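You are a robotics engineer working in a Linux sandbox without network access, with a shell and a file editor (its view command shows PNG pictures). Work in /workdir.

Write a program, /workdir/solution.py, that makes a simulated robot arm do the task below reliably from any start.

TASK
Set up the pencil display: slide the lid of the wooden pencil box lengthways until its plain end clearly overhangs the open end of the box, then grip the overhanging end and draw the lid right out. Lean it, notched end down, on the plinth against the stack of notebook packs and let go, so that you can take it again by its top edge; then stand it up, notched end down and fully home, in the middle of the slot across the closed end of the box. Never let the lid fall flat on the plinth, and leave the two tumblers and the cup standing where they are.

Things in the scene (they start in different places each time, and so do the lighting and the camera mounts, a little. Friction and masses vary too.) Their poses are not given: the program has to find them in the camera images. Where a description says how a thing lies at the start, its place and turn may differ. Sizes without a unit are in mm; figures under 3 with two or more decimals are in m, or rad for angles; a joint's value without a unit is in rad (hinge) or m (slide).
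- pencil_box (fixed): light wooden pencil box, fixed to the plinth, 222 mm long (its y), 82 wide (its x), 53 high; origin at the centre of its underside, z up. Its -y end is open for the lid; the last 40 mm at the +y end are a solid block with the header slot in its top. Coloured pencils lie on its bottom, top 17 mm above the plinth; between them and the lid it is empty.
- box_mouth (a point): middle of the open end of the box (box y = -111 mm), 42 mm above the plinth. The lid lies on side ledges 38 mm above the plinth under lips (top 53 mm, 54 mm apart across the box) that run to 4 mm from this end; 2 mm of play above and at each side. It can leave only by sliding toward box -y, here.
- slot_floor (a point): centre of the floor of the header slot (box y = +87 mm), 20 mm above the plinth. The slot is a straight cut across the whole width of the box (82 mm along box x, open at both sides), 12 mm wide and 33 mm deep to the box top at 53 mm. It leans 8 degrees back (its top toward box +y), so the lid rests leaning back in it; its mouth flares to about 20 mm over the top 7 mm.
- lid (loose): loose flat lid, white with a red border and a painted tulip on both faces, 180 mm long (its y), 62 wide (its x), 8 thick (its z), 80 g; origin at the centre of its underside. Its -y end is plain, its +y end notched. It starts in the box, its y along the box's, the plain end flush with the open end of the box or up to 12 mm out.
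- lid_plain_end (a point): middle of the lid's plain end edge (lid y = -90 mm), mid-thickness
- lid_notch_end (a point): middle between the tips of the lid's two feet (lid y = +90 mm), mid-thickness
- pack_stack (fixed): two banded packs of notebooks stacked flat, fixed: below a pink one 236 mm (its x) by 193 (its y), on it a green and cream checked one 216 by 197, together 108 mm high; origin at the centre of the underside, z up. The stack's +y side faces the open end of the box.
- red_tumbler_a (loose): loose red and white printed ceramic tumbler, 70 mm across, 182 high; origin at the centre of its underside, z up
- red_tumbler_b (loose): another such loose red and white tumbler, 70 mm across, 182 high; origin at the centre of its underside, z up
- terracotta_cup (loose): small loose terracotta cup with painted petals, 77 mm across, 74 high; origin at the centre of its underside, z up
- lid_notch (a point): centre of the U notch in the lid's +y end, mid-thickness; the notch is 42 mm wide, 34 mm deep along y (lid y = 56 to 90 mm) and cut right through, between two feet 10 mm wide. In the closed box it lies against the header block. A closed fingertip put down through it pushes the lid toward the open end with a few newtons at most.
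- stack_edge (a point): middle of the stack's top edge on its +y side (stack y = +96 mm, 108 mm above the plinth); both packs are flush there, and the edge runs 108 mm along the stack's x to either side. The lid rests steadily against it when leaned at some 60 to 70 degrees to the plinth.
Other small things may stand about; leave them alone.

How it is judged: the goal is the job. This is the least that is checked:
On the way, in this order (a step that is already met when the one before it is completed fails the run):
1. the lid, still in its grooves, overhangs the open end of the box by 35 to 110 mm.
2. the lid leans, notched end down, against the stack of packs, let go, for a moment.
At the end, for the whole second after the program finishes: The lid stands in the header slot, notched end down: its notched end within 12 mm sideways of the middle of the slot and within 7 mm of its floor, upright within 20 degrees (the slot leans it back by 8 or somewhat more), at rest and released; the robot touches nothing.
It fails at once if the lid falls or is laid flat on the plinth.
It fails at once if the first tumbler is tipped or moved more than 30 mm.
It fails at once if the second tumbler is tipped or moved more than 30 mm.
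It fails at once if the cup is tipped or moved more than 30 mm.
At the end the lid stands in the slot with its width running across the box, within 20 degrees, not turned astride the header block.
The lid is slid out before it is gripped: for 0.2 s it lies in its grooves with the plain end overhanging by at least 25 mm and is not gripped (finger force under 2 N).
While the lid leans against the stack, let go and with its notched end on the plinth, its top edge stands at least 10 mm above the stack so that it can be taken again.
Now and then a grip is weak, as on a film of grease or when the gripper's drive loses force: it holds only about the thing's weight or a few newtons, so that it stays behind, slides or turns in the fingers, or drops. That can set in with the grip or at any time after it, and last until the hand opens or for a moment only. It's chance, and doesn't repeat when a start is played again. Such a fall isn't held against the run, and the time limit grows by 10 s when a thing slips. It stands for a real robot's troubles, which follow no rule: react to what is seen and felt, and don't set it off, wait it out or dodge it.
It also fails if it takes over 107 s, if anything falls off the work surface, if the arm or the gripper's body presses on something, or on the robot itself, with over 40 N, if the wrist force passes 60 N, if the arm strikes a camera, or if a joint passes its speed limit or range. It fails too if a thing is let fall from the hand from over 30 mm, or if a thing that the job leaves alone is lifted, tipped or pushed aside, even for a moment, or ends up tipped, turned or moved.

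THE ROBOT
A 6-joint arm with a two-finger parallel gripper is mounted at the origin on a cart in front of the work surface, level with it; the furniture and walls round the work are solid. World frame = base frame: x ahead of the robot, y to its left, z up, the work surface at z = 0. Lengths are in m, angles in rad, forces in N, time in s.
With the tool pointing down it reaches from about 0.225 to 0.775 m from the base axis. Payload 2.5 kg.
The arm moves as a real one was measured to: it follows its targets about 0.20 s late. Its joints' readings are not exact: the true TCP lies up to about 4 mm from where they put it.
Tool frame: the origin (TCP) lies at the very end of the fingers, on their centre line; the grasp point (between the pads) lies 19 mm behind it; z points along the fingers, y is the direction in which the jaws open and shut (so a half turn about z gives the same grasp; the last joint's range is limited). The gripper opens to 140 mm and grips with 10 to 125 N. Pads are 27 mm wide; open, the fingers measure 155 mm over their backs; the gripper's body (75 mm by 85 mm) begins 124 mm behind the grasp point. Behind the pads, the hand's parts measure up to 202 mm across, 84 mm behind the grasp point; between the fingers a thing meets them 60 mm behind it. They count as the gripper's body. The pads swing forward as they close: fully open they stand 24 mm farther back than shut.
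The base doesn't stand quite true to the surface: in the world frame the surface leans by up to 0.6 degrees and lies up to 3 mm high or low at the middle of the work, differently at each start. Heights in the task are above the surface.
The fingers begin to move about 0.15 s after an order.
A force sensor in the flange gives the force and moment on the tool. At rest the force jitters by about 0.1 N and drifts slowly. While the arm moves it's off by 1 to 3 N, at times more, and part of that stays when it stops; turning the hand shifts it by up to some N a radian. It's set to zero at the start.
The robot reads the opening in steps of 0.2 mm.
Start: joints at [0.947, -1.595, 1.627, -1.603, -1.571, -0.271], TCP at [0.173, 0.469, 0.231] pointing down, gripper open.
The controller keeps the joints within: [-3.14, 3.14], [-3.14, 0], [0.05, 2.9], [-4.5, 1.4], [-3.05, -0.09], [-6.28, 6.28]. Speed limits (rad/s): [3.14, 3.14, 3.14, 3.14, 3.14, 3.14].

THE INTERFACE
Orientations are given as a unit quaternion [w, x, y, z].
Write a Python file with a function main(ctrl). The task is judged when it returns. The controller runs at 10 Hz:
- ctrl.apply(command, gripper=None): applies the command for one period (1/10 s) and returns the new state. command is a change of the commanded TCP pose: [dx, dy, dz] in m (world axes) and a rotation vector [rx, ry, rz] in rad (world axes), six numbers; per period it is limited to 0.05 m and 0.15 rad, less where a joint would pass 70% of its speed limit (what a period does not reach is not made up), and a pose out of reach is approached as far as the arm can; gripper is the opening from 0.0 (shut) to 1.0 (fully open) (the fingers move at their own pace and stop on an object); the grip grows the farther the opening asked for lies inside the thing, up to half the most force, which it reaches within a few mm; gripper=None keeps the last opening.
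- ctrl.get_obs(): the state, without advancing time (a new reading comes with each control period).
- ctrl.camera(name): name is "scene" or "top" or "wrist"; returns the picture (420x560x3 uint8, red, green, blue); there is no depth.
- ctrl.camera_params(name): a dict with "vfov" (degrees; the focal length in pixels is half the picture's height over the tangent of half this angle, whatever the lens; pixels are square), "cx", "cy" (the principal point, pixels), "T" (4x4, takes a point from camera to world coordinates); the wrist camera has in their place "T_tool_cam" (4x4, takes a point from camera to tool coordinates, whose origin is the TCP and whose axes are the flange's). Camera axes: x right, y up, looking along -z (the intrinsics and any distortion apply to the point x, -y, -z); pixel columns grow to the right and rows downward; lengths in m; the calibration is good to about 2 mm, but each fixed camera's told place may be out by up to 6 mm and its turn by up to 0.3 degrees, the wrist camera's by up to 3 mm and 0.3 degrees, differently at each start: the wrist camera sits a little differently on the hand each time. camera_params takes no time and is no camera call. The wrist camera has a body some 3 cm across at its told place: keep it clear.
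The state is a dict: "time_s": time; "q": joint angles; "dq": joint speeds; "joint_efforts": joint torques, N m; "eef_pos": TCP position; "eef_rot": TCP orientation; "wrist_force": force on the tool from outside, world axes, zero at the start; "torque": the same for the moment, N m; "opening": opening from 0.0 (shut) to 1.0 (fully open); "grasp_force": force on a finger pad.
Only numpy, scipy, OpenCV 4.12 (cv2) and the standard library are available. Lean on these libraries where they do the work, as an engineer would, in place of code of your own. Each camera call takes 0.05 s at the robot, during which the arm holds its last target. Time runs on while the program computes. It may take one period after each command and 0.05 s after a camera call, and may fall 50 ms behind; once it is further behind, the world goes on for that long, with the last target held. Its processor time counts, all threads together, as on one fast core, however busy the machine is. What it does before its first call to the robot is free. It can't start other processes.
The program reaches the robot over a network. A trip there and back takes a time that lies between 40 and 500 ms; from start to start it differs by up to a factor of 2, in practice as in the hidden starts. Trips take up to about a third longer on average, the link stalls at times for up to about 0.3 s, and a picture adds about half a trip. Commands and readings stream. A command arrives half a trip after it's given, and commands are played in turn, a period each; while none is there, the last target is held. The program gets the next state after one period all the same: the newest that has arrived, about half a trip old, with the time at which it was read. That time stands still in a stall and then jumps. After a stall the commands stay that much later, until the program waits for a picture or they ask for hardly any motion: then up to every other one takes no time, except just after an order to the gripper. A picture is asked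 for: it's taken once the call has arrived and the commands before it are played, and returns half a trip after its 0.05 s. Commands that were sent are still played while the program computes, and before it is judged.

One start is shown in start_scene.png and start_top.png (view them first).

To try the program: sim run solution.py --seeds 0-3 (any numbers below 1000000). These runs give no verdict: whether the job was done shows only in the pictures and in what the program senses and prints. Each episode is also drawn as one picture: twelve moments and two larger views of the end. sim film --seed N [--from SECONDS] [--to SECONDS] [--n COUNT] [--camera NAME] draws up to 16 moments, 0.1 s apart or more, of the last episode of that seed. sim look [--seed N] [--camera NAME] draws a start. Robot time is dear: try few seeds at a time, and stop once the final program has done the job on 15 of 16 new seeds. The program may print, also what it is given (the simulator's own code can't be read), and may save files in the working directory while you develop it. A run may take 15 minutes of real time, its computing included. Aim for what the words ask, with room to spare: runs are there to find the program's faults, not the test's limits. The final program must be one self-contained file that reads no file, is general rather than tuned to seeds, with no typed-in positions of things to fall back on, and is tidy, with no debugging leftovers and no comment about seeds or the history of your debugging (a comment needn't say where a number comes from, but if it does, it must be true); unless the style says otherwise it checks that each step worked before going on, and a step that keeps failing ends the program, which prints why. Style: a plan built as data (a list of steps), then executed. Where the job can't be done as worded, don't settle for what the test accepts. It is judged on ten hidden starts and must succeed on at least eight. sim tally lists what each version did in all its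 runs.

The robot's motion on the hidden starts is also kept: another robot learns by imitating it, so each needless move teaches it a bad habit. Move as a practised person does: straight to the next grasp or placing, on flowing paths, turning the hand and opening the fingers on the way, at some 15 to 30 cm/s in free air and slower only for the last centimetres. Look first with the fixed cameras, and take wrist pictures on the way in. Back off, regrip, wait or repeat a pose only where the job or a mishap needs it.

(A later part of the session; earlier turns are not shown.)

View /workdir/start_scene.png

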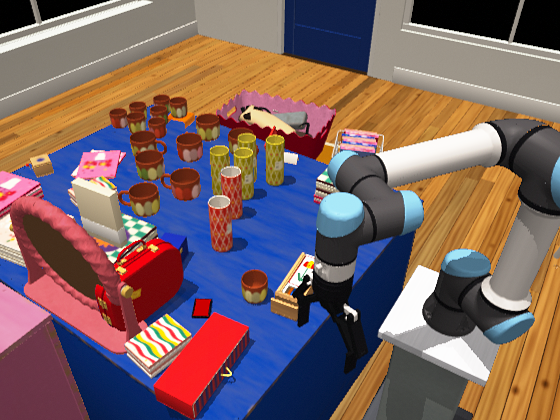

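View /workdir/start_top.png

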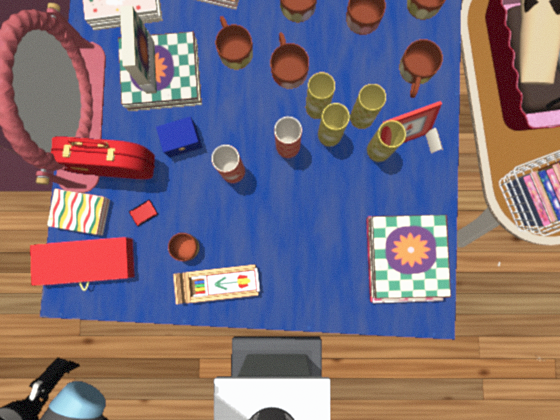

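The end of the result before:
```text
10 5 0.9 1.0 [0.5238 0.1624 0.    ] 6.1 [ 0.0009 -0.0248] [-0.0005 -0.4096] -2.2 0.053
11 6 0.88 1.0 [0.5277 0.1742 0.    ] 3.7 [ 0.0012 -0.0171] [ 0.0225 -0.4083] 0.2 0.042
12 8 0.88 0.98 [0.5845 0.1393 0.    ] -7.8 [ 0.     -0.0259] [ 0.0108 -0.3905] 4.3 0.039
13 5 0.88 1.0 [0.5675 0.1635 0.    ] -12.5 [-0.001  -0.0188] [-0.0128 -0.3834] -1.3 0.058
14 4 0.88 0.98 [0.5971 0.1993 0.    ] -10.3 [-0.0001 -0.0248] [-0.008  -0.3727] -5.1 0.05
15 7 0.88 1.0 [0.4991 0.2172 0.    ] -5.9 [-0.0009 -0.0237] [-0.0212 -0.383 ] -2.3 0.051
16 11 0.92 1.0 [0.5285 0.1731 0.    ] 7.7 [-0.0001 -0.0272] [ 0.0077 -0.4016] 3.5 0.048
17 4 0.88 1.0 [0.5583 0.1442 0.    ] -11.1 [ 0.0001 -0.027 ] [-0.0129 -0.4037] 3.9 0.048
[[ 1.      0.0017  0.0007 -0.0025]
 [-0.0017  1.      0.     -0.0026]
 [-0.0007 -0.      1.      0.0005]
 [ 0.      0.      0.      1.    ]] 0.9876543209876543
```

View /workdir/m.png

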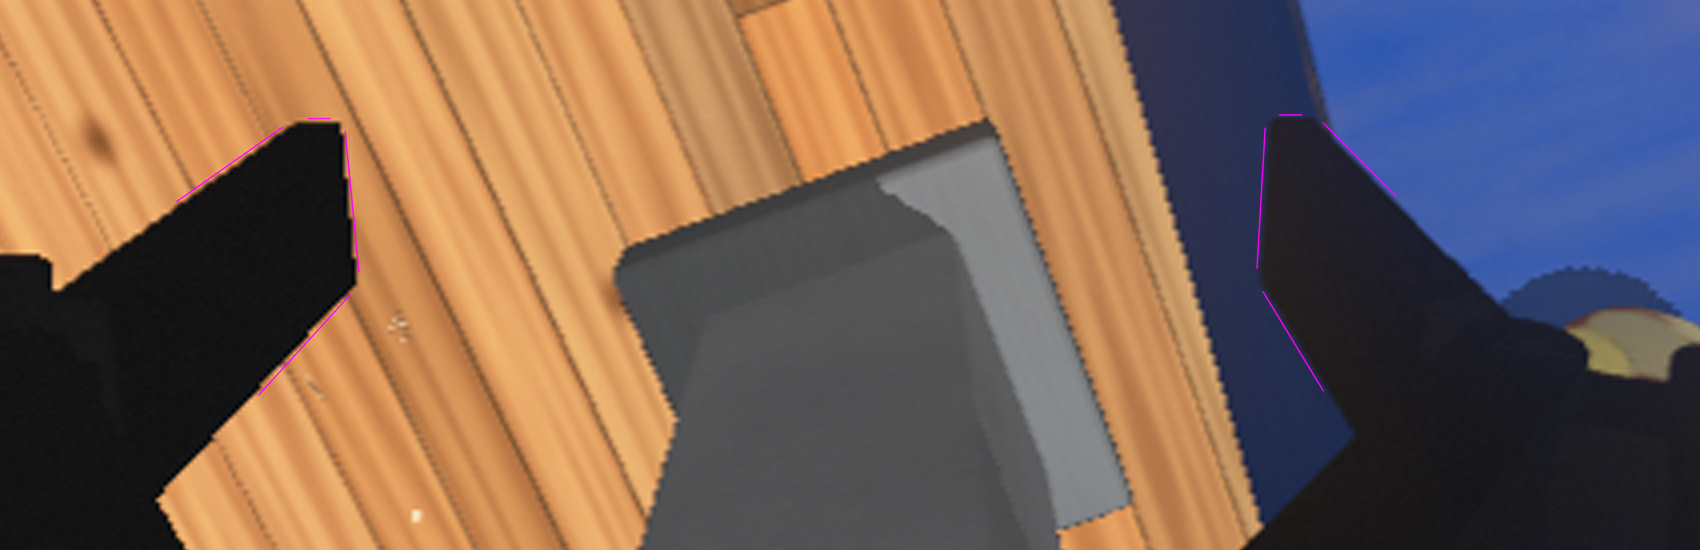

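```bash
cd /workdir; cat > p2.py <<'E'


# ---------------------------------------------------------------- the arm
PERIOD = 0.1
FAST, CAREFUL, SLOW, CREEP = 0.27, 0.12, 0.05, 0.015    # m/s
TURN_RATE = 1.1                                         # rad/s
BLEND = 4               # periods over which one leg of a path flows into the next
BUMP = 25.0             # N: a force that no step means to exert

# The tool pointing down, jaws along x and the wrist camera toward +y.
DOWN = turn(z=90 * DEG) @ turn(x=180 * DEG)

# One stretch of a path. The fingers are ordered to `opening` as it begins.
Leg = namedtuple("Leg", "pose speed opening", defaults=(FAST, None))


def to_coordinates(pose):
    """Position, tilt and spin of the tool; blending these never winds up the last joint."""
    axis = np.cross((0, 0, -1), pose[:3, 2])
    tilt = axis / np.sinc(np.arccos(np.clip(-pose[2, 2], -1, 1)) / np.pi)
    return np.r_[pose[:3, 3], tilt[:2], heading((turn(*-tilt) @ pose)[:3, 0])]


def from_coordinates(c):
    return shift(*c[:3]) @ turn(*c[3:5]) @ turn(z=c[5]) @ DOWN


def pad_setback(opening):
    """How far behind the TCP the fingertips stand."""
    return PAD_SWING * (opening / FULL_OPENING) ** 2.3


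class Arm:
    def __init__(self, ctrl):
        self.ctrl = ctrl
        self.obs = ctrl.get_obs()
        self.target = tool_pose(self.obs)
        self.wrist_params = ctrl.camera_params("wrist")
        self.camera_mount = self.wrist_params["T_tool_cam"]
        self.held_width = None      # what should be between the pads

    @property
    def pose(self):
        return tool_pose(self.obs)

    @property
    def opening(self):
        return self.obs["opening"] * FULL_OPENING

    def holding(self):
        return self.held_width is not None and abs(self.opening - self.held_width) < 3 * MM

    def command(self, pose, opening=None):
        spin = Rotation.from_matrix(pose[:3, :3] @ self.target[:3, :3].T).as_rotvec()
        self.obs = self.ctrl.apply(np.r_[pose[:3, 3] - self.target[:3, 3], spin],
                                   None if opening is None else opening / FULL_OPENING)
        self.target = pose

    def wait(self, periods):
        for _ in range(periods):
            self.command(self.target)

    def move(self, *legs):
        """Flow through the legs; raises Mishap on a bump or if the lid leaves the fingers."""
        knots = np.array([to_coordinates(p) for p in (self.target, *(leg.pose for leg in legs))])
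        durations = [max(np.linalg.norm(step[:3]) / leg.speed, np.linalg.norm(step[3:]) / TURN_RATE, 1e-3)
                     for step, leg in zip(np.diff(knots, axis=0), legs)]
        ticks = np.r_[0, np.cumsum(durations)] / PERIOD
        clock = np.arange(1 - BLEND, np.ceil(ticks[-1]) + BLEND)
        path = np.stack([np.convolve(np.interp(clock, ticks, k), np.ones(BLEND) / BLEND, "valid")
                         for k in knots.T], axis=1)[1:]
        orders = {min(round(tick + BLEND / 2) if tick else 0, len(path) - 1): leg.opening
                  for tick, leg in zip(ticks, legs) if leg.opening is not None}
        rest_force = self.obs["wrist_force"]
        for i, point in enumerate(path):
            self.command(from_coordinates(point), orders.get(i))
            if self.held_width and not self.holding():
                raise Mishap("the lid slipped out of the fingers")
            if np.linalg.norm(self.obs["wrist_force"] - rest_force) > BUMP:
                self.give_way()
                raise Mishap("the hand bumped into something")

    def give_way(self):
        """Take back the travel that was commanded beyond the pose last read."""
        start, end = to_coordinates(self.target), to_coordinates(self.pose)
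        for point in np.linspace(start, end, 4)[1:]:
            self.command(from_coordinates(point))

    def close_on(self, width):
        """Grip, and check that the fingers stopped on something that wide."""
        self.command(self.target, max(width - 8 * MM, 0))
        self.held_width = width
        for _ in range(20):
            self.wait(1)
            if self.holding() and self.obs["grasp_force"] > 8:
                return
            if self.opening < width - 3 * MM:
                break
        if not self.holding():
            raise Mishap("the fingers did not close on the lid")

    def let_go(self, opening):
        self.held_width = None
        self.command(self.target, opening)
        self.wait(2)

    def look(self, camera="wrist"):
        if camera != "wrist":
            params = self.ctrl.camera_params(camera)
            return View(self.ctrl.camera(camera), params, params["T"])
        self.wait(2)        # the arm trails its target
        image = self.ctrl.camera("wrist")
        self.obs = self.ctrl.get_obs()
        return View(image, self.wrist_params, self.pose @ self.camera_mount)

    def calibrate(self, view):
        """Correct the wrist camera's mount by where the open fingers appear in its picture."""
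        fingers, quality = fit(view, self.pose, finger_lines(), (3, 3, 3, 0.2, 0.2, 0.2))
        print('cal',(inv(self.pose)@fingers)[:3,3]/MM,quality) #DBG
        if quality > 0.6:
            self.camera_mount = inv(fingers) @ view.pose
            view.pose = self.pose @ self.camera_mount


# ---------------------------------------------------------------- the job
OVERHANG = 60 * MM
GRIP_Y = -70 * MM               # lid y of the grip across the lid's width
GRIP_TILT = 25 * DEG            # leaning the hand at the box spares the wrist at the stack
WIDE, NARROW = 86 * MM, 38 * MM     # openings on the way to the two grips
PINCH_DEPTH = 32 * MM           # of the fingertips below the lid's top edge
LEAN_ANGLE = 66 * DEG
SET_DOWN_ANGLE = 68 * DEG       # a little short of touching the stack
MATCH = 0.6                     # correlation at which the lid's print counts as seen


class Job:
    """What is known about the scene."""

    def __init__(self, ctrl):
        self.arm = Arm(ctrl)
        self.box = self.lid = None
        self.stack_in_box = None    # kept relative to the box, so that camera errors cancel
        self.lid_in_hand = None
        self.calibrated = self.leaned = False

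    @property
    def stack(self):
        return self.box @ self.stack_in_box

    def overhang(self):
        return -BOX_HALF_LENGTH - carry(inv(self.box) @ self.lid, (0, -LID_HALF_LENGTH, 0))[1]

    def hand_for(self, lid):
        """The tool pose that brings the held lid to a pose."""
        return lid @ inv(self.lid_in_hand)

    def by_stack(self, angle, height=0.0):
        """The lid in line with the box, its feet where they belong for leaning on the stack."""
        along = np.clip(carry(inv(self.stack_in_box), (0, self.stack_in_box[1, 3], 0))[0], -0.05, 0.05)
        return (self.stack @ shift(along, STACK_TOP / np.tan(LEAN_ANGLE), height) @ turn(x=-angle)
                @ shift(y=-LID_HALF_LENGTH, z=LID_THICKNESS / 2))

    def in_slot(self, height=0.0):
        """The lid in line with the slot, its feet a height above the floor."""
        return (self.box @ shift(y=SLOT_Y, z=SLOT_FLOOR) @ turn(x=-90 * DEG - SLOT_LEAN)
                @ shift(y=-LID_HALF_LENGTH - height))

    def measure_box(self, view):
        """Refine the box and the lid in its grooves from a wrist picture."""
        guesses = [self.lid @ shift(x * MM, y * MM) for x, y in product(range(-15, 16, 3), range(-21, 22, 3))]
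        lid, score = best_match(view, guesses)
        lid, lid_quality = fit(view, lid, lid_lines(False), (4, 4, 4, 0, 0, 2), (4, 2))
        offset = (inv(self.box) @ lid)[:3, 3]
        box = self.box @ shift(x=offset[0], z=offset[2] - GROOVE_HEIGHT)
        box, box_quality = fit(view, box, box_lines(view, box), (3, 8, 0, 0, 0, 1), (12, 3, 2))
        print('box',score,lid_quality,box_quality,'dbox',(inv(self.box)@box)[:3,3]/MM,heading((inv(self.box)@box)[:3,1])/DEG,'lid',(inv(box)@lid)[:3,3]/MM,heading((inv(box)@lid)[:3,1])/DEG,'z',box[2,3]/MM) #DBG
        if score < MATCH or min(lid_quality, box_quality) < 0.4:
            raise Mishap("the wrist camera does not see the lid in the box")
        self.box, self.lid = box, lid


def survey(job):
    view = job.arm.look("top")
    guesses = tulip_guesses(view, [(GROOVE_HEIGHT, 0)])
    lid, score = best_match(view, guesses) if guesses else (None, 0)
    if score < MATCH:
        raise Mishap("the top camera does not see the lid")
    box = lid @ shift(y=BOX_HALF_LENGTH - LID_HALF_LENGTH, z=-GROOVE_HEIGHT)
    box, quality = fit(view, box, box_lines(view, box), (5, 10, 0, 0, 0, 5))
    if quality < 0.5:
        raise Mishap("the top camera does not see the box")
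    job.stack_in_box = inv(box) @ find_stack(view, box)
    job.box, job.lid = box, box @ shift(y=(inv(box) @ lid)[1, 3], z=GROOVE_HEIGHT)


def slide_lid(job):
    """Put the closed fingertips down through the notch and push the lid out."""
    arm = job.arm

    def gap_middle():
        return (BLOCK_FACE + carry(inv(job.box) @ job.lid, (0, NOTCH_BOTTOM, 0))[1]) / 2

    def tip(y, z):
        return job.box @ shift(y=y, z=z) @ DOWN

    arm.move(Leg(tip(gap_middle(), 0.13), FAST, FULL_OPENING))
    view = arm.look()
    if not job.calibrated:
        arm.calibrate(view)
        job.calibrated = True
    job.measure_box(view)
    start, depth = gap_middle(), 32 * MM
    end = -BOX_HALF_LENGTH - OVERHANG + LID_HALF_LENGTH + NOTCH_BOTTOM + PAD_HALF_WIDTH
    job.lid = job.lid @ shift(y=job.overhang() - OVERHANG)
    arm.move(Leg(tip(start, 0.065), 0.09, 0.0), Leg(tip(start, depth), 0.07),
             Leg(tip(start - 3 * MM, depth), 0.02), Leg(tip(end, depth), 0.09),
             Leg(tip(end, 0.075), CAREFUL), Leg(overhang_grip(job) @ shift(z=-0.06), FAST, WIDE))
    job.measure_box(arm.look())
    print('overhang',job.overhang()) #DBG
    if job.overhang() < OVERHANG - 12 * MM:
        raise Mishap("the lid did not slide out far enough")


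def overhang_grip(job):
    """Pads on the lid's side edges near its plain end, square to the grooves."""
    y = (inv(job.box) @ job.lid)[1, 3] + GRIP_Y
    return (job.box @ shift(y=y, z=GROOVE_HEIGHT) @ turn(x=GRIP_TILT) @ DOWN
            @ shift(z=15 * MM + pad_setback(LID_WIDTH)))


def grip_overhang(job):
    arm, grip = job.arm, overhang_grip(job)
    arm.move(Leg(grip @ shift(z=-0.02), CAREFUL), Leg(grip, 0.07))
    arm.wait(1)
    arm.close_on(LID_WIDTH)
    lid = job.box @ shift(y=(inv(job.box) @ job.lid)[1, 3], z=GROOVE_HEIGHT)
    job.lid, job.lid_in_hand = lid, inv(grip) @ lid


def draw_out(job):
    """Draw the lid along the grooves and swing it up beside the stack."""
    travel = 2 * LID_HALF_LENGTH - job.overhang()
    hand = job.arm.target
    back = -job.box[:3, 1]
    eased = shift(*(back * 15 * MM + (0, 0, 1 * MM))) @ hand
    clear = shift(*(back * (travel + 12 * MM) + (0, 0, 1 * MM))) @ hand
    job.arm.move(Leg(eased, CAREFUL), Leg(clear, CAREFUL), *swing_to_stack(job, clear))


def swing_to_stack(job, start):
    """The hand rises early, so that a lid that has swung down in the fingers clears the plinth."""
    end = job.hand_for(job.by_stack(SET_DOWN_ANGLE, 25 * MM))
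    middle = 0.55 * to_coordinates(start) + 0.45 * to_coordinates(end)
    middle[2] = max(middle[2], end[2, 3] - 10 * MM)
    return Leg(from_coordinates(middle)), Leg(end)


def lean(job):
    """Set the feet down, bring the lid to the stack, let go and look at it."""
    arm = job.arm
    view = arm.look()
    held = arm.pose @ job.lid_in_hand
    guesses = [held @ shift(y=GRIP_Y, z=z * MM) @ turn(x=-swing * DEG) @ shift(y=y * MM - GRIP_Y)
               for swing, y, z in product(range(-12, 61, 4), range(-4, 29, 4), (-6, 0, 6))]
    lid, score = best_match(view, guesses)
    lid, quality = fit(view, lid, lid_lines(True), (2, 4, 3, 4, 1, 1), (6, 3, 2))
    d=inv(held)@lid; print('held',score,quality,d[:3,3]/MM,Rotation.from_matrix(d[:3,:3]).as_rotvec()/DEG) #DBG
    if score < MATCH or quality < 0.4:
        raise Mishap("the wrist camera does not see the lid in the fingers")
    swing = Rotation.from_matrix(held[:3, :3].T @ lid[:3, :3]).as_rotvec()[0]
    y, z = carry(inv(held) @ lid, (0, GRIP_Y, 0))[1:]
    job.lid_in_hand = job.lid_in_hand @ shift(y=y, z=z) @ turn(x=swing) @ shift(y=-GRIP_Y)
    angle = np.clip(SET_DOWN_ANGLE - swing, SET_DOWN_ANGLE, 88 * DEG)
    arm.move(Leg(job.hand_for(job.by_stack(angle, 6 * MM)), 0.08),
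             Leg(job.hand_for(job.by_stack(angle, -1 * MM)), CREEP),
             *(Leg(job.hand_for(job.by_stack(a, -1 * MM)), CAREFUL)
               for a in np.linspace(angle, SET_DOWN_ANGLE, 4)[1:]))
    arm.wait(1)
    arm.let_go(WIDE)
    job.lid = job.by_stack(LEAN_ANGLE)
    arm.move(Leg(job.lid @ shift(y=-LID_HALF_LENGTH - 30 * MM, z=5 * MM) @ turn(x=45 * DEG) @ DOWN, 0.18))
    view = arm.look()
    guesses = [job.by_stack(a * DEG) @ shift(x * MM, y * MM, z * MM)
               for a, x, y, z in product(range(56, 81, 4), (-4, 0, 4), range(-8, 9, 4), range(-16, 9, 8))]
    lid, score = best_match(view, guesses)
    lid, quality = fit(view, lid, lid_lines(True), (4, 4, 6, 4, 2, 2))
    d=inv(job.lid)@lid; print('leaning',score,quality,d[:3,3]/MM,Rotation.from_matrix(d[:3,:3]).as_rotvec()/DEG,'foot',carry(inv(job.stack)@lid,(0,.09,-.004))/MM) #DBG
    if score < MATCH or quality < 0.4:
        raise Mishap("the lid is not leaning on the stack")
    job.lid, job.leaned = lid, True


def pinch_top_edge(job):
    """The jaws are centred a little off the stack, so that they never press the lid onto it."""
    arm = job.arm
    on_lid = shift(y=PINCH_DEPTH - LID_HALF_LENGTH) @ turn(x=-90 * DEG)
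    pinch = job.lid @ shift(z=3 * MM) @ on_lid
    arm.move(Leg(pinch @ shift(z=-PINCH_DEPTH - 25 * MM), FAST, NARROW), Leg(pinch @ shift(z=-0.012), 0.09),
             Leg(pinch, SLOW))
    arm.wait(1)
    arm.close_on(LID_THICKNESS)
    job.lid_in_hand = inv(on_lid)


def carry_to_slot(job):
    arm = job.arm
    hover = job.hand_for(job.in_slot(60 * MM))
    lifted = shift(*(job.stack[:3, 1] * 10 * MM + (0, 0, 30 * MM))) @ arm.target
    middle = 0.6 * to_coordinates(lifted) + 0.4 * to_coordinates(hover)
    middle[2] = hover[2, 3] + 10 * MM
    arm.move(Leg(lifted, CAREFUL), Leg(from_coordinates(middle)), Leg(hover))


def insert(job):
    arm = job.arm
    view = arm.look()
    box, quality = fit(view, job.box, box_lines(view, job.box), (3, 3, 0, 0, 0, 0.3), (6, 3, 2))
    print('slot',quality,(inv(job.box)@box)[:3,3]/MM) #DBG
    arm.look('scene') #DBG
    arm.move(Leg(job.hand_for(job.in_slot(38 * MM)), 0.08), Leg(job.hand_for(job.in_slot(8 * MM)), SLOW),
             Leg(job.hand_for(job.in_slot(2 * MM)), CREEP))
    arm.wait(2)
    arm.let_go(NARROW + 12 * MM)
    arm.move(Leg(arm.target @ shift(z=-0.07), 0.18))
    arm.look(); arm.look('scene') #DBG


PLAN = [survey, slide_lid, grip_overhang, draw_out, lean, pinch_top_edge, carry_to_slot, insert]


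def main(ctrl):
    job = Job(ctrl)
    for step in PLAN:
        print(step.__name__, job.arm.obs['time_s']) #DBG
        step(job)
E
cat > wrap.py <<'E'

import pickle, traceback
np.set_printoptions(precision=2,suppress=True,linewidth=170)
_main=main
def main(ctrl):
    L={'log':[],'pics':[],'params':{n:ctrl.camera_params(n) for n in('top','scene','wrist')}}
    class C:
        def apply(s,c,g=None):
            c,g=HOOK(L,c,g)
            o=ctrl.apply(c,g); L['log'].append((np.array(c),g,o)); return o
        def camera(s,n):
            im=ctrl.camera(n); L['pics'].append((n,im,ctrl.get_obs(),len(L['log']))); return im
        def __getattr__(s,n): return getattr(ctrl,n)
    try: _main(C())
    except Exception: print(traceback.format_exc()[-900:])
    key='%04d'%(int(L['params']['top']['cx']*1e4)%10000); print('key',key)
    pickle.dump(L,open('d/%s.pkl'%key,'wb'))
def HOOK(L,c,g): return c,g
E
cat p1.py p2.py wrap.py > dev.py; sim run dev.py --seeds 1
```

```text
seed 1: ran (23.38 s, 0.21 s of it while the program computed)
  peaks (forces smoothed over 0.04 s; joint_speed as a share of its limit): {'wrist_N': 56.22, 'joint_speed': 0.39}
  printed:
    survey 0.0
    slide_lid 0.0
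    cal [-2.4  -2.46  0.61] 1.0
    box 0.90366226 1.0 1.0 dbox [ 6.45 -8.28 -0.26] 0.2902139129685715 lid [ -0.43 -29.74  42.  ] 0.04658680462427205 z -0.25527613176354325
    box 0.8760884 1.0 0.6428571428571429 dbox [-1.57 -0.01  2.3 ] -0.21710934621103942 lid [ -0.16 -82.04  42.  ] -0.019285328697990756 z 2.0456732159117377
    overhang 0.06104214939451234
    grip_overhang 6.5083
    draw_out 8.0417
    lean 10.6417
    held 0.88831615 1.0 [-0.04  1.28  0.78] [-1.56  0.1   0.2 ]
    leaning 0.9153454 1.0 [ 0.51 -2.57  2.31] [1.25 0.36 0.21] foot [ 9.91 50.97  4.03]
    pinch_top_edge 13.975
    carry_to_slot 17.2917
    insert 19.8083
    slot 1.0 [-0.38  4.58  0.  ]
    Traceback (most recent call last):
      File "/workdir/dev.py", line 658, in main
        try: _main(C())
             ~~~~~^^^^^
      File "/workdir/dev.py", line 644, in main
        step(job)
        ~~~~^^^^^
      File "/workdir/dev.py", line 629, in insert
        arm.move(Leg(job.hand_for(job.in_slot(38 * MM)), 0.08), Leg(job.hand_for(job.in_slot(8 * MM)), SLOW),
        ~~~~~~~~^^^^^^^^^^^^^^^^^^^^^^^^^^^^^^^^^^^^^^^^^^^^^^^^^^^^^^^^^^^^^^^^^^^^^^^^^^^^^^^^^^^^^^^^^^^^^
      File "/workdir/dev.py", line 390, in move
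        raise Mishap("the hand bumped into something")
    program.Mishap: the hand bumped into something
    
    key 4042
seed 1 drawn, picture: /workdir/pics/film_2_1.png
1 run
```

```bash
cd /workdir; cat > show.py <<'E'
import sys,pickle,cv2,numpy as np
np.set_printoptions(precision=1,suppress=True,linewidth=170)
L=pickle.load(open(f'd/{sys.argv[1]}.pkl','rb'))
im=[p[1][...,::-1] for p in L['pics']][int(sys.argv[4]) if len(sys.argv)>4 else 0:][:12]
while len(im)%3: im.append(im[0]*0)
cv2.imwrite('m.png',np.vstack([np.hstack(im[i:i+3]) for i in range(0,len(im),3)]))
if len(sys.argv)>2:
  p=np.zeros(3); pi={q[3]:q for q in L['pics']}
  for i,(c,g,o) in enumerate(L['log']):
    p=p+c[:3]
    if float(sys.argv[2])<=o['time_s']<=float(sys.argv[3]):
      if i in pi: print('PIC',pi[i][0],pi[i][2]['time_s'],pi[i][2]['eef_pos']*1e3,np.abs(pi[i][2]['dq']).max().round(3))
      print('%.2f'%o['time_s'],c[:3]*1e3,g and round(g*140),o['eef_pos']*1e3,o['wrist_force'],round(o['opening']*140,1),round(o['grasp_force']))
E
python3 show.py 4042 2 30
```

View /workdir/m.png

View /workdir/pics/film_2_1.png

```text
2.05 [ 7.3 -6.5 -2.4] None [420.5 250.  148.8] [1.8 2.3 0.1] 140.1 0
2.17 [ 2.4 -2.2 -0.8] None [441.3 231.2 141.8] [ 2.6  2.5 -0.8] 140.1 0
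2.27 [0. 0. 0.] None [455.7 218.  136.9] [2.9 1.9 0.3] 140.1 0
2.36 [0. 0. 0.] None [465.2 209.2 133.6] [2.5 2.  0.1] 140.1 0
PIC wrist 2.6833 [475.3 199.7 130.1] 0.02
2.83 [ 0.3 -0.2 -2.2] 0.0 [475.7 199.3 130. ] [ 1.8  3.  -0.3] 140.1 0
2.92 [ 0.5 -0.5 -4.4] None [475.8 199.3 130. ] [ 1.8  3.  -0. ] 140.1 0
3.02 [ 0.8 -0.7 -6.7] None [475.9 199.2 129.5] [1.9 2.5 0.4] 140.1 0
3.12 [ 1.  -1.  -8.9] None [476.3 199.  127.6] [1.9 2.7 0.2] 117.6 0
3.23 [ 1.  -1.  -8.9] None [476.6 198.6 123.7] [ 2.4  2.7 -0. ] 92.7 0
3.32 [ 1.  -1.  -8.9] None [477.3 198.  118.4] [1.8 2.8 0.2] 69.7 0
3.42 [ 1.  -1.  -8.9] None [478.2 197.1 110.8] [2.4 3.1 0.3] 42.6 0
3.52 [ 0.8 -0.8 -8.6] None [479.1 196.3 102.9] [1.6 2.7 0.1] 17.7 0
3.63 [ 0.6 -0.6 -8.1] None [480.2 195.3  93.7] [ 2.2  2.5 -0.3] 0.0 0
3.73 [ 0.3 -0.3 -7.6] None [481.  194.4  85.7] [ 2.4  2.9 -0.3] 0.0 0
3.83 [ 0.1 -0.1 -7.2] None [481.9 193.6  77.4] [ 2.1  2.6 -0.3] 0.0 0
3.92 [ 0.  0. -7.] None [482.5 192.9  69.3] [ 1.8  2.5 -0.1] 0.0 0
4.02 [ 0.1 -0.5 -5.3] None [482.9 192.5  62.2] [ 1.8  2.7 -0.1] 0.0 0
4.12 [ 0.3 -1.7 -3.6] None [483.2 192.3  54.2] [1.9 2.2 0.1] 0.0 0
4.22 [ 0.7 -3.9 -1.8] None [483.3 192.1  47.7] [ 1.9  2.2 -0. ] 0.0 0
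4.33 [ 1.  -6.2 -0.1] None [483.3 191.7  41.4] [ 1.9  2.7 -0.1] 0.0 0
4.42 [ 1.3 -7.9  0. ] None [483.6 190.6  37.1] [1.9 2.3 0.2] 0.0 0
4.52 [ 1.5 -8.9  0. ] None [483.9 188.2  34.3] [ 2.3  3.  -0.1] 0.0 0
4.61 [ 1.5 -8.9  0. ] None [484.6 184.4  32.9] [1.7 4.7 1.5] 0.0 1
4.72 [ 1.5 -8.7  0.3] None [485.9 177.1  32.2] [1.9 4.6 1.3] 0.0 1
4.78 [ 1.1 -6.4  3.3] None [486.7 172.7  32. ] [1.8 4.5 1. ] 0.0 1
4.92 [ 0.7 -4.2  6.3] None [488.6 161.7  31.9] [1.6 4.6 0.9] 0.0 1
5.02 [ 0.3 -2.   9.3] None [489.9 153.1  32.1] [ 1.8  2.9 -0.2] 0.0 0
5.13 [ 0.6 -3.4 10.6] None [491.3 144.4  34.2] [ 2.5  3.3 -0.7] 0.0 0
5.21 [  1.7 -10.1   7.7] None [492.  140.1  37.4] [ 2.2  3.1 -1. ] 0.0 0
5.32 [  2.8 -16.7   4.9] 86 [492.7 135.7  44.5] [ 1.7  3.3 -0.6] 0.0 0
5.42 [  3.9 -23.4   2.1] None [493.5 131.6  54. ] [ 1.8  3.2 -0.8] 0.0 0
5.53 [  4.5 -26.6   0.8] None [494.8 124.5  62.3] [2.3 3.8 0.5] 0.0 0
5.62 [  4.5 -26.6   0.8] None [496.9 112.2  68.7] [1.4 4.2 0.1] 11.9 0
5.73 [  3.7 -22.    0.6] None [500.2  92.2  72.9] [1.6 4.2 0. ] 39.0 0
5.81 [  2.6 -15.3   0.4] None [503.1  75.2  74.4] [ 1.5  2.5 -0.7] 57.7 0
5.93 [ 1.5 -8.7  0.2] None [508.4  44.4  76. ] [ 2.4  1.4 -1.1] 85.4 0
6.03 [ 0.3 -2.   0.1] None [512.3  21.3  77. ] [ 2.4 -0.  -0.4] 86.0 0
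6.13 [0. 0. 0.] None [515.4   2.5  77.8] [ 2.9  0.7 -1.9] 86.0 0
6.22 [0. 0. 0.] None [517.4  -9.6  78.3] [ 2.4  0.7 -1.7] 86.0 0
PIC wrist 6.5083 [519.2 -21.3  79.1] 0.031
6.64 [-0.4  1.2 -2.7] None [519.2 -21.8  79.2] [ 2.4  1.2 -1.9] 86.0 0
6.75 [-0.8  2.4 -5.4] None [519.3 -22.   79.2] [ 2.6  1.4 -1.8] 86.0 0
6.84 [-1.1  3.7 -8.1] None [519.2 -21.7  78.6] [ 2.2  1.4 -2. ] 86.0 0
6.94 [-1.3  4.5 -9.9] None [518.9 -20.8  76.4] [ 2.5  1.3 -1.5] 86.0 0
7.02 [-1.   4.  -8.7] None [518.6 -19.7  73.8] [ 2.6  0.6 -1.2] 86.0 0
7.13 [-0.8  3.5 -7.6] None [517.8 -16.8  67.4] [ 2.   1.2 -0.8] 86.0 0
7.22 [-0.4  2.2 -4.9] None [516.9 -13.9  60.9] [ 2.4  1.2 -1.7] 86.0 0
7.34 [-0.2  1.4 -3.1] None [515.6  -9.1  50.4] [ 2.   1.  -1.7] 86.0 0
7.44 [-0.1  0.7 -1.6] None [514.6  -5.5  42.5] [ 1.9  1.2 -1.7] 86.0 0
7.53 [0. 0. 0.] None [514.   -2.8  36.7] [ 2.1  0.9 -2.3] 86.0 0
7.64 [0. 0. 0.] 54 [513.5  -0.6  31.9] [ 2.3  0.7 -1.8] 86.0 0
7.73 [0. 0. 0.] None [513.3   0.6  29.3] [ 2.3  1.  -1.5] 86.0 0
7.83 [0. 0. 0.] None [513.2   1.2  27.9] [ 2.2  1.  -1.6] 86.0 0
7.95 [0. 0. 0.] None [513.1   1.5  27.4] [ 2.5  0.8 -1.8] 69.8 0
8.04 [0. 0. 0.] None [513.2   1.4  27.4] [ 0.6 -1.8  4.3] 59.3 63
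8.14 [ 0.5 -3.   0.2] None [513.2   1.4  27.4] [ 0.7 -1.6  4.3] 59.3 63
8.24 [ 1.  -5.9  0.3] None [513.2   1.4  27.4] [ 0.5 -1.7  4.5] 59.3 63
8.35 [ 1.5 -8.9  0.3] None [513.2   1.2  27.4] [0.4 1.9 3.4] 59.3 63
8.44 [  1.9 -11.8   0.3] None [513.5  -0.1  27.5] [1.5 4.4 1.3] 59.3 63
8.51 [  1.9 -11.8   0.1] None [513.9  -2.6  27.5] [1.9 3.7 0.5] 59.3 63
8.62 [  1.9 -11.8   0. ] None [515.   -9.4  27.7] [ 1.9  3.2 -1.6] 59.3 63
8.74 [  1.9 -11.8   0. ] None [517.  -21.1  27.9] [ 2.4  1.3 -2.9] 59.3 63
8.84 [  1.9 -11.8   0. ] None [518.8 -32.1  28. ] [ 2.5  0.8 -2.5] 59.3 63
8.95 [  1.9 -11.8   0. ] None [520.9 -44.6  28.1] [ 2.   1.4 -3.3] 59.3 63
9.05 [  1.9 -11.8   0. ] None [522.8 -56.3  28.1] [ 2.8  1.2 -3.1] 59.3 63
9.12 [  1.9 -11.8   0.5] None [524.1 -64.2  28.1] [ 2.   1.  -2.6] 59.3 63
9.23 [  2.  -11.9   6.5] None [526.4 -78.   28.1] [ 2.5  1.4 -2.7] 59.3 63
9.32 [  2.  -12.   12.5] None [528.  -87.8  28.1] [ 2.2  1.4 -3.1] 59.3 63
9.44 [  2.1 -12.1  18.5] None [ 530.3 -102.7   28.9] [ 2.1  0.9 -3.1] 59.3 63
9.53 [  2.1 -12.2  24. ] None [ 531.9 -112.7   31.8] [ 1.8  0.8 -4.2] 59.3 63
9.64 [  2.1 -12.2  24. ] None [ 534.1 -126.4   41. ] [ 2.2  0.4 -4. ] 59.3 63
9.72 [  2.1 -12.4  19.2] None [ 535.6 -136.2   51.8] [ 2.7  0.1 -3.8] 59.3 63
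9.82 [  2.2 -12.7  13.6] None [ 537.6 -148.2   69.7] [ 2.9  1.5 -2.1] 59.3 63
9.93 [  2.2 -12.9   8. ] None [ 539.9 -161.4   92.7] [ 2.6  2.1 -1.7] 59.3 63
10.03 [  2.3 -13.1   2.4] None [ 542.1 -173.7  113.2] [ 2.5  2.2 -0.6] 59.3 63
10.15 [  2.3 -13.1   1.7] None [ 544.6 -188.5  132.6] [2.1 3.  1. ] 59.3 63
10.20 [  2.3 -13.1   1.7] None [ 545.7 -194.9  138.9] [2.  3.6 1.1] 59.3 63
10.33 [  1.7 -10.1   1.3] None [ 549.  -212.4  149.6] [2.3 3.9 0.1] 59.3 63
10.43 [ 1.2 -6.8  0.9] None [ 551.4 -224.6  153.3] [1.6 5.  0.8] 59.3 63
10.53 [ 0.6 -3.5  0.5] None [ 554.3 -238.9  156. ] [ 1.5  5.3 -0.5] 59.3 63
10.64 [ 0.  -0.2  0. ] None [ 556.6 -251.1  158.3] [ 1.4  5.7 -0.4] 59.3 63
10.72 [0. 0. 0.] None [ 557.7 -258.3  159.8] [ 1.3  6.3 -0.6] 59.3 63
10.85 [0. 0. 0.] None [ 558.5 -265.2  161.4] [ 0.9  7.4 -0.2] 59.3 63
PIC wrist 11.1917 [ 558.7 -269.2  163. ] 0.019
11.34 [-0.   0.1 -2. ] None [ 558.7 -269.4  163. ] [ 1.2  6.8 -0.4] 59.3 63
11.43 [-0.1  0.3 -4. ] None [ 558.7 -269.4  163. ] [ 1.6  7.  -0.3] 59.3 63
11.54 [-0.1  0.3 -4.6] None [ 558.8 -269.4  162.7] [1.2 6.9 0. ] 59.3 63
11.64 [-0.1  0.3 -5. ] None [ 558.7 -269.3  161.1] [1.4 6.6 0.2] 59.3 63
11.74 [-0.   0.1 -3.4] None [ 558.7 -269.1  158.1] [1.6 6.6 0.3] 59.3 63
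11.84 [-0.   0.  -1.8] None [ 558.6 -268.9  154. ] [1.2 6.1 0.8] 59.3 63
11.95 [ 0.1 -0.4 -1.7] None [ 558.6 -268.6  149.3] [1.4 6.5 0.3] 59.3 63
12.04 [ 0.2 -0.9 -1.5] None [ 558.5 -268.5  146.1] [1.8 6.5 0.1] 59.3 63
12.10 [ 0.2 -0.9 -1.2] None [ 558.5 -268.4  144.4] [ 1.6  6.9 -0.3] 59.3 63
12.25 [ 0.2 -0.9 -0.8] None [ 558.6 -268.8  141.4] [1.4 7.  0.2] 59.3 63
12.33 [ 0.1 -0.5 -0.3] None [ 558.7 -269.2  140.1] [1.5 6.4 0.3] 59.3 63
12.44 [0. 0. 0.] None [ 558.9 -270.1  139. ] [1.2 6.  2.9] 59.3 63
12.53 [0. 0. 0.] 86 [ 559.  -271.   138.4] [0.7 5.8 4.3] 59.3 63
12.64 [0. 0. 0.] None [ 559.2 -271.8  137.9] [0.5 5.9 5. ] 59.3 63
12.74 [0. 0. 0.] None [ 559.3 -272.2  137.8] [0.4 5.6 5.4] 59.3 63
12.85 [ 0.1 -0.4  4.5] None [ 559.3 -272.   137.3] [1.5 7.2 1.4] 73.4 0
12.93 [ 0.2 -0.8  9. ] None [ 559.3 -272.   137.1] [1.4 6.6 1.3] 85.8 0
13.05 [ 0.3 -1.2 13.4] None [ 559.3 -272.   137.3] [1.1 7.1 0.9] 86.0 0
13.13 [ 0.3 -1.4 15.1] None [ 559.4 -272.1  139. ] [1.3 7.2 0.7] 86.0 0
13.21 [ 0.2 -1.  10.7] None [ 559.7 -272.5  142.6] [1.3 7.2 0.8] 86.0 0
13.34 [ 0.1 -0.6  6.2] None [ 560.8 -274.2  154.4] [ 1.9  6.3 -0. ] 86.0 0
13.45 [ 0.  -0.2  1.7] None [ 561.7 -276.1  167.9] [1.4 4.6 1.5] 86.0 0
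13.53 [0. 0. 0.] None [ 561.8 -277.2  178.1] [1.6 4.8 1.3] 86.0 0
13.65 [0. 0. 0.] None [ 561.4 -277.9  188.9] [2.4 4.4 1.3] 86.0 0
PIC wrist 13.975 [ 560.6 -277.6  197.1] 0.038
14.12 [ 0. -0. -0.] 38 [ 560.6 -277.5  197.5] [1.8 4.6 0.4] 86.0 0
14.21 [ 0.  -0.  -0.1] None [ 560.5 -277.5  197.5] [1.7 4.8 0.6] 86.0 0
14.31 [ 0.1 -0.  -0.1] None [ 560.5 -277.5  197.5] [1.8 5.  0.6] 86.0 0
14.42 [ 0.1 -0.1 -0.2] None [ 560.5 -277.4  197.4] [ 1.4  4.7 -0. ] 72.0 0
14.52 [ 0.1 -0.1 -0.2] None [ 560.6 -277.4  197.3] [1.3 4.9 0.4] 47.0 0
14.58 [ 0.1 -0.1 -0.2] None [ 560.7 -277.4  197.2] [1.2 4.8 0.5] 38.2 0
14.72 [ 0.1 -0.1 -0.2] None [ 560.8 -277.6  196.9] [1.3 3.2 1. ] 38.0 0
14.78 [ 0.1 -0.1 -0.2] None [ 560.8 -277.7  196.8] [1.6 3.  0.4] 38.0 0
14.92 [ 0.1 -0.1 -0.2] None [ 561.  -277.8  196.5] [0.6 2.2 0.9] 38.0 0
15.02 [ 0.1 -0.1 -0.2] None [ 561.  -277.9  196.2] [0.3 0.5 0.8] 38.0 0
15.11 [ 0.1 -0.1 -0.2] None [ 561.1 -278.   196.1] [-0.1 -0.   0.6] 38.0 0
15.22 [ 0.1 -0.1 -0.2] None [ 561.1 -278.   195.8] [-0.6  0.1 -0.4] 38.0 0
15.30 [ 0.1 -0.1 -0.2] None [ 561.2 -278.   195.7] [-1.2  0.  -0.5] 38.0 0
15.42 [ 0.1 -0.1 -0.2] None [ 561.2 -278.   195.5] [-1.  -1.2  0.1] 38.0 0
15.51 [ 0.1 -0.1 -0.2] None [ 561.3 -278.1  195.4] [-1.7 -0.7 -0.8] 38.0 0
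15.62 [ 0.1 -0.1 -0.2] None [ 561.4 -278.1  195.1] [-2.8 -1.6 -1.2] 38.0 0
15.69 [-0.1  0.8 -2. ] None [ 561.4 -278.2  195.1] [-2.9 -1.5 -1.8] 38.0 0
15.80 [-0.4  1.8 -4. ] None [ 561.5 -278.2  194.8] [-3.4 -1.9 -2.2] 38.0 0
15.91 [-0.6  2.7 -6. ] None [ 561.5 -278.3  194.5] [-4.  -1.8 -2. ] 38.0 0
16.02 [-0.8  3.6 -7.9] None [ 561.4 -277.8  192.9] [-4.9 -2.3 -1.9] 38.0 0
16.11 [-0.9  3.7 -8.1] None [ 561.2 -276.8  190.5] [-5.3 -3.3 -2.4] 38.0 0
16.21 [-0.8  3.4 -7.3] None [ 560.8 -274.8  186.1] [-5.3 -2.7 -2.4] 38.0 0
16.32 [-0.7  3.  -6.4] None [ 560.2 -271.6  179.2] [-4.8 -2.  -2.1] 38.0 0
16.41 [-0.5  2.3 -5. ] None [ 559.5 -268.5  172.6] [-5.2 -2.3 -2.4] 38.0 0
16.52 [-0.3  1.3 -2.9] None [ 558.6 -264.5  164.1] [-5.5 -2.1 -2.9] 38.0 0
16.60 [-0.2  0.8 -1.7] None [ 558.  -262.1  159. ] [-5.4 -2.1 -2.7] 38.0 0
16.73 [-0.1  0.3 -0.6] None [ 557.2 -258.8  151.9] [-5.5 -1.8 -2.6] 38.0 0
16.82 [0. 0. 0.] None [ 556.8 -256.9  147.9] [-5.6 -2.1 -2.9] 38.0 0
16.92 [0. 0. 0.] 0.0 [ 556.5 -255.8  145.4] [-5.2 -2.2 -2.5] 38.0 0
17.00 [0. 0. 0.] None [ 556.4 -255.2  144.2] [-5.5 -2.1 -2.3] 38.0 0
17.12 [0. 0. 0.] None [ 556.3 -254.8  143.3] [-5.3 -2.2 -2.5] 38.0 0
17.22 [0. 0. 0.] None [ 556.3 -254.7  143.1] [-5.5 -2.1 -2.3] 23.9 0
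17.29 [0. 0. 0.] None [ 556.3 -254.7  142.9] [-3.7 -2.4 -0.8] 6.2 45
17.38 [-0.2  0.9  2.8] None [ 556.2 -254.7  142.9] [-5.3 -1.9 -3.7] 5.4 64
17.52 [-0.4  1.9  5.7] None [ 556.2 -254.6  142.8] [-5.2 -2.2 -3.6] 5.4 64
17.62 [-0.9  4.8  8.2] None [ 556.2 -254.5  143.1] [-5.4 -2.1 -3.9] 5.4 64
17.72 [-2.  11.1 10.3] None [ 556.  -254.   144.8] [-5.1 -1.8 -4.2] 5.4 64
17.82 [-2.8 16.5  9.5] None [ 555.7 -252.5  148.8] [-5.3 -2.4 -4.5] 5.4 64
17.90 [-3.7 21.9  8.7] None [ 555.2 -249.6  154. ] [-5.  -2.7 -4.3] 5.4 64
17.99 [-4.2 25.4  8.2] None [ 554.  -243.4  161.4] [-5.2 -3.2 -4. ] 5.4 64
18.11 [-4.2 25.4  8.2] None [ 551.8 -229.3  172.2] [-4.6 -3.1 -3.5] 5.4 64
18.20 [-4.2 25.4  8.2] None [ 549.3 -213.3  180.5] [-4.7 -3.1 -3.1] 5.4 64
18.31 [-4.2 25.4  8.2] None [ 545.7 -189.7  190.1] [-5.1 -2.4 -3.7] 5.4 64
18.43 [-4.2 25.5  7.2] None [ 541.2 -161.4  200. ] [-5.4 -2.1 -2.7] 5.4 64
18.51 [-4.3 25.8  4.9] None [ 537.8 -140.5  206.9] [-5.9 -1.9 -2.7] 5.4 64
18.59 [-4.3 26.1  2.7] None [ 534.4 -119.5  213.7] [-5.8 -1.4 -2.8] 5.4 64
18.72 [-4.4 26.4  0.4] None [529.2 -87.7 223.1] [-5.5 -2.8 -2.2] 5.4 64
18.82 [-4.4 26.6 -0.9] None [524.9 -62.  229. ] [-5.8 -2.4 -2. ] 5.4 64
18.90 [-4.4 26.6 -0.9] None [521.4 -40.4 232.5] [-5.4 -2.3 -1.1] 5.4 64
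19.02 [-4.4 26.6 -0.9] None [516.3  -9.9 234.9] [-5.8 -1.6 -1.5] 5.4 64
19.12 [-4.4 26.6 -0.9] None [511.9  16.6 235.2] [-6.1 -1.9 -2.1] 5.4 64
19.20 [-4.4 26.6 -0.9] None [508.2  38.7 234.9] [-6.1 -1.8 -1.4] 5.4 64
19.32 [-4.4 26.6 -0.9] None [503.1  69.6 234. ] [-5.3 -1.8 -1.3] 5.4 64
19.42 [-4.4 26.6 -0.9] None [498.7  96.2 233.2] [-5.6 -0.9 -0.9] 5.4 64
19.51 [-4.3 26.  -0.9] None [494.6 120.4 232.3] [-5.5 -0.5 -1.1] 5.4 64
19.62 [-3.2 19.3 -0.6] None [489.8 149.2 231.3] [-6.6 -0.8 -0.6] 5.4 64
19.70 [-2.1 12.7 -0.4] None [486.2 171.2 230.7] [-6.5 -1.4 -0.2] 5.4 64
19.81 [-1.   6.  -0.2] None [481.5 199.2 229.8] [-5.2 -0.8 -0.6] 5.4 64
19.91 [0. 0. 0.] None [477.7 221.4 229.1] [-5.9  0.8 -0.5] 5.4 64
20.02 [0. 0. 0.] None [474.5 239.3 228.6] [-6.5  0.9 -0.7] 5.4 64
PIC scene 20.6167 [471.  258.2 227.9] 0.002
20.72 [ 0.  -0.3 -2. ] None [471.  258.2 227.9] [-5.9 -0.3 -0.6] 5.4 64
20.80 [ 0.1 -0.5 -4. ] None [471.  258.2 227.9] [-5.9 -0.3 -0.5] 5.4 64
20.91 [ 0.1 -0.8 -5.8] None [471.  258.2 227.6] [-6.2 -0.4 -0.4] 5.4 64
20.99 [ 0.2 -1.  -7. ] None [471.1 258.  226.4] [-5.8 -0.  -0.3] 5.4 64
21.11 [ 0.1 -0.9 -6.3] None [471.1 257.6 223.1] [-6.1 -0.   0.1] 5.4 64
21.21 [ 0.1 -0.8 -5.5] None [471.3 257.  218.7] [-6.1  0.1 -0. ] 5.4 64
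21.32 [ 0.1 -0.7 -5. ] None [471.4 256.1 212.4] [-6.5 -0.1  0.2] 5.4 64
21.41 [ 0.1 -0.7 -5. ] None [471.5 255.3 206.8] [-5.9 -0.1 -0.1] 5.4 64
21.51 [ 0.1 -0.7 -4.7] None [471.6 254.5 201.1] [-6.3  0.1 -0.6] 5.4 64
21.61 [ 0.1 -0.5 -3.9] None [472.5 254.4 197.1] [-11.5   6.5  40.4] 5.6 68
21.69 [0.1 1.  6. ] None [473.9 254.6 195.8] [-9.   9.2 50.6] 5.6 69
21.79 [0.1 1.  6. ] None [471.9 252.9 187.3] [-5.9  1.9 -0.1] 5.4 64
21.91 [0.1 1.  6. ] None [472.  252.3 182.9] [-6.7  1.1 -0.3] 5.4 64
```

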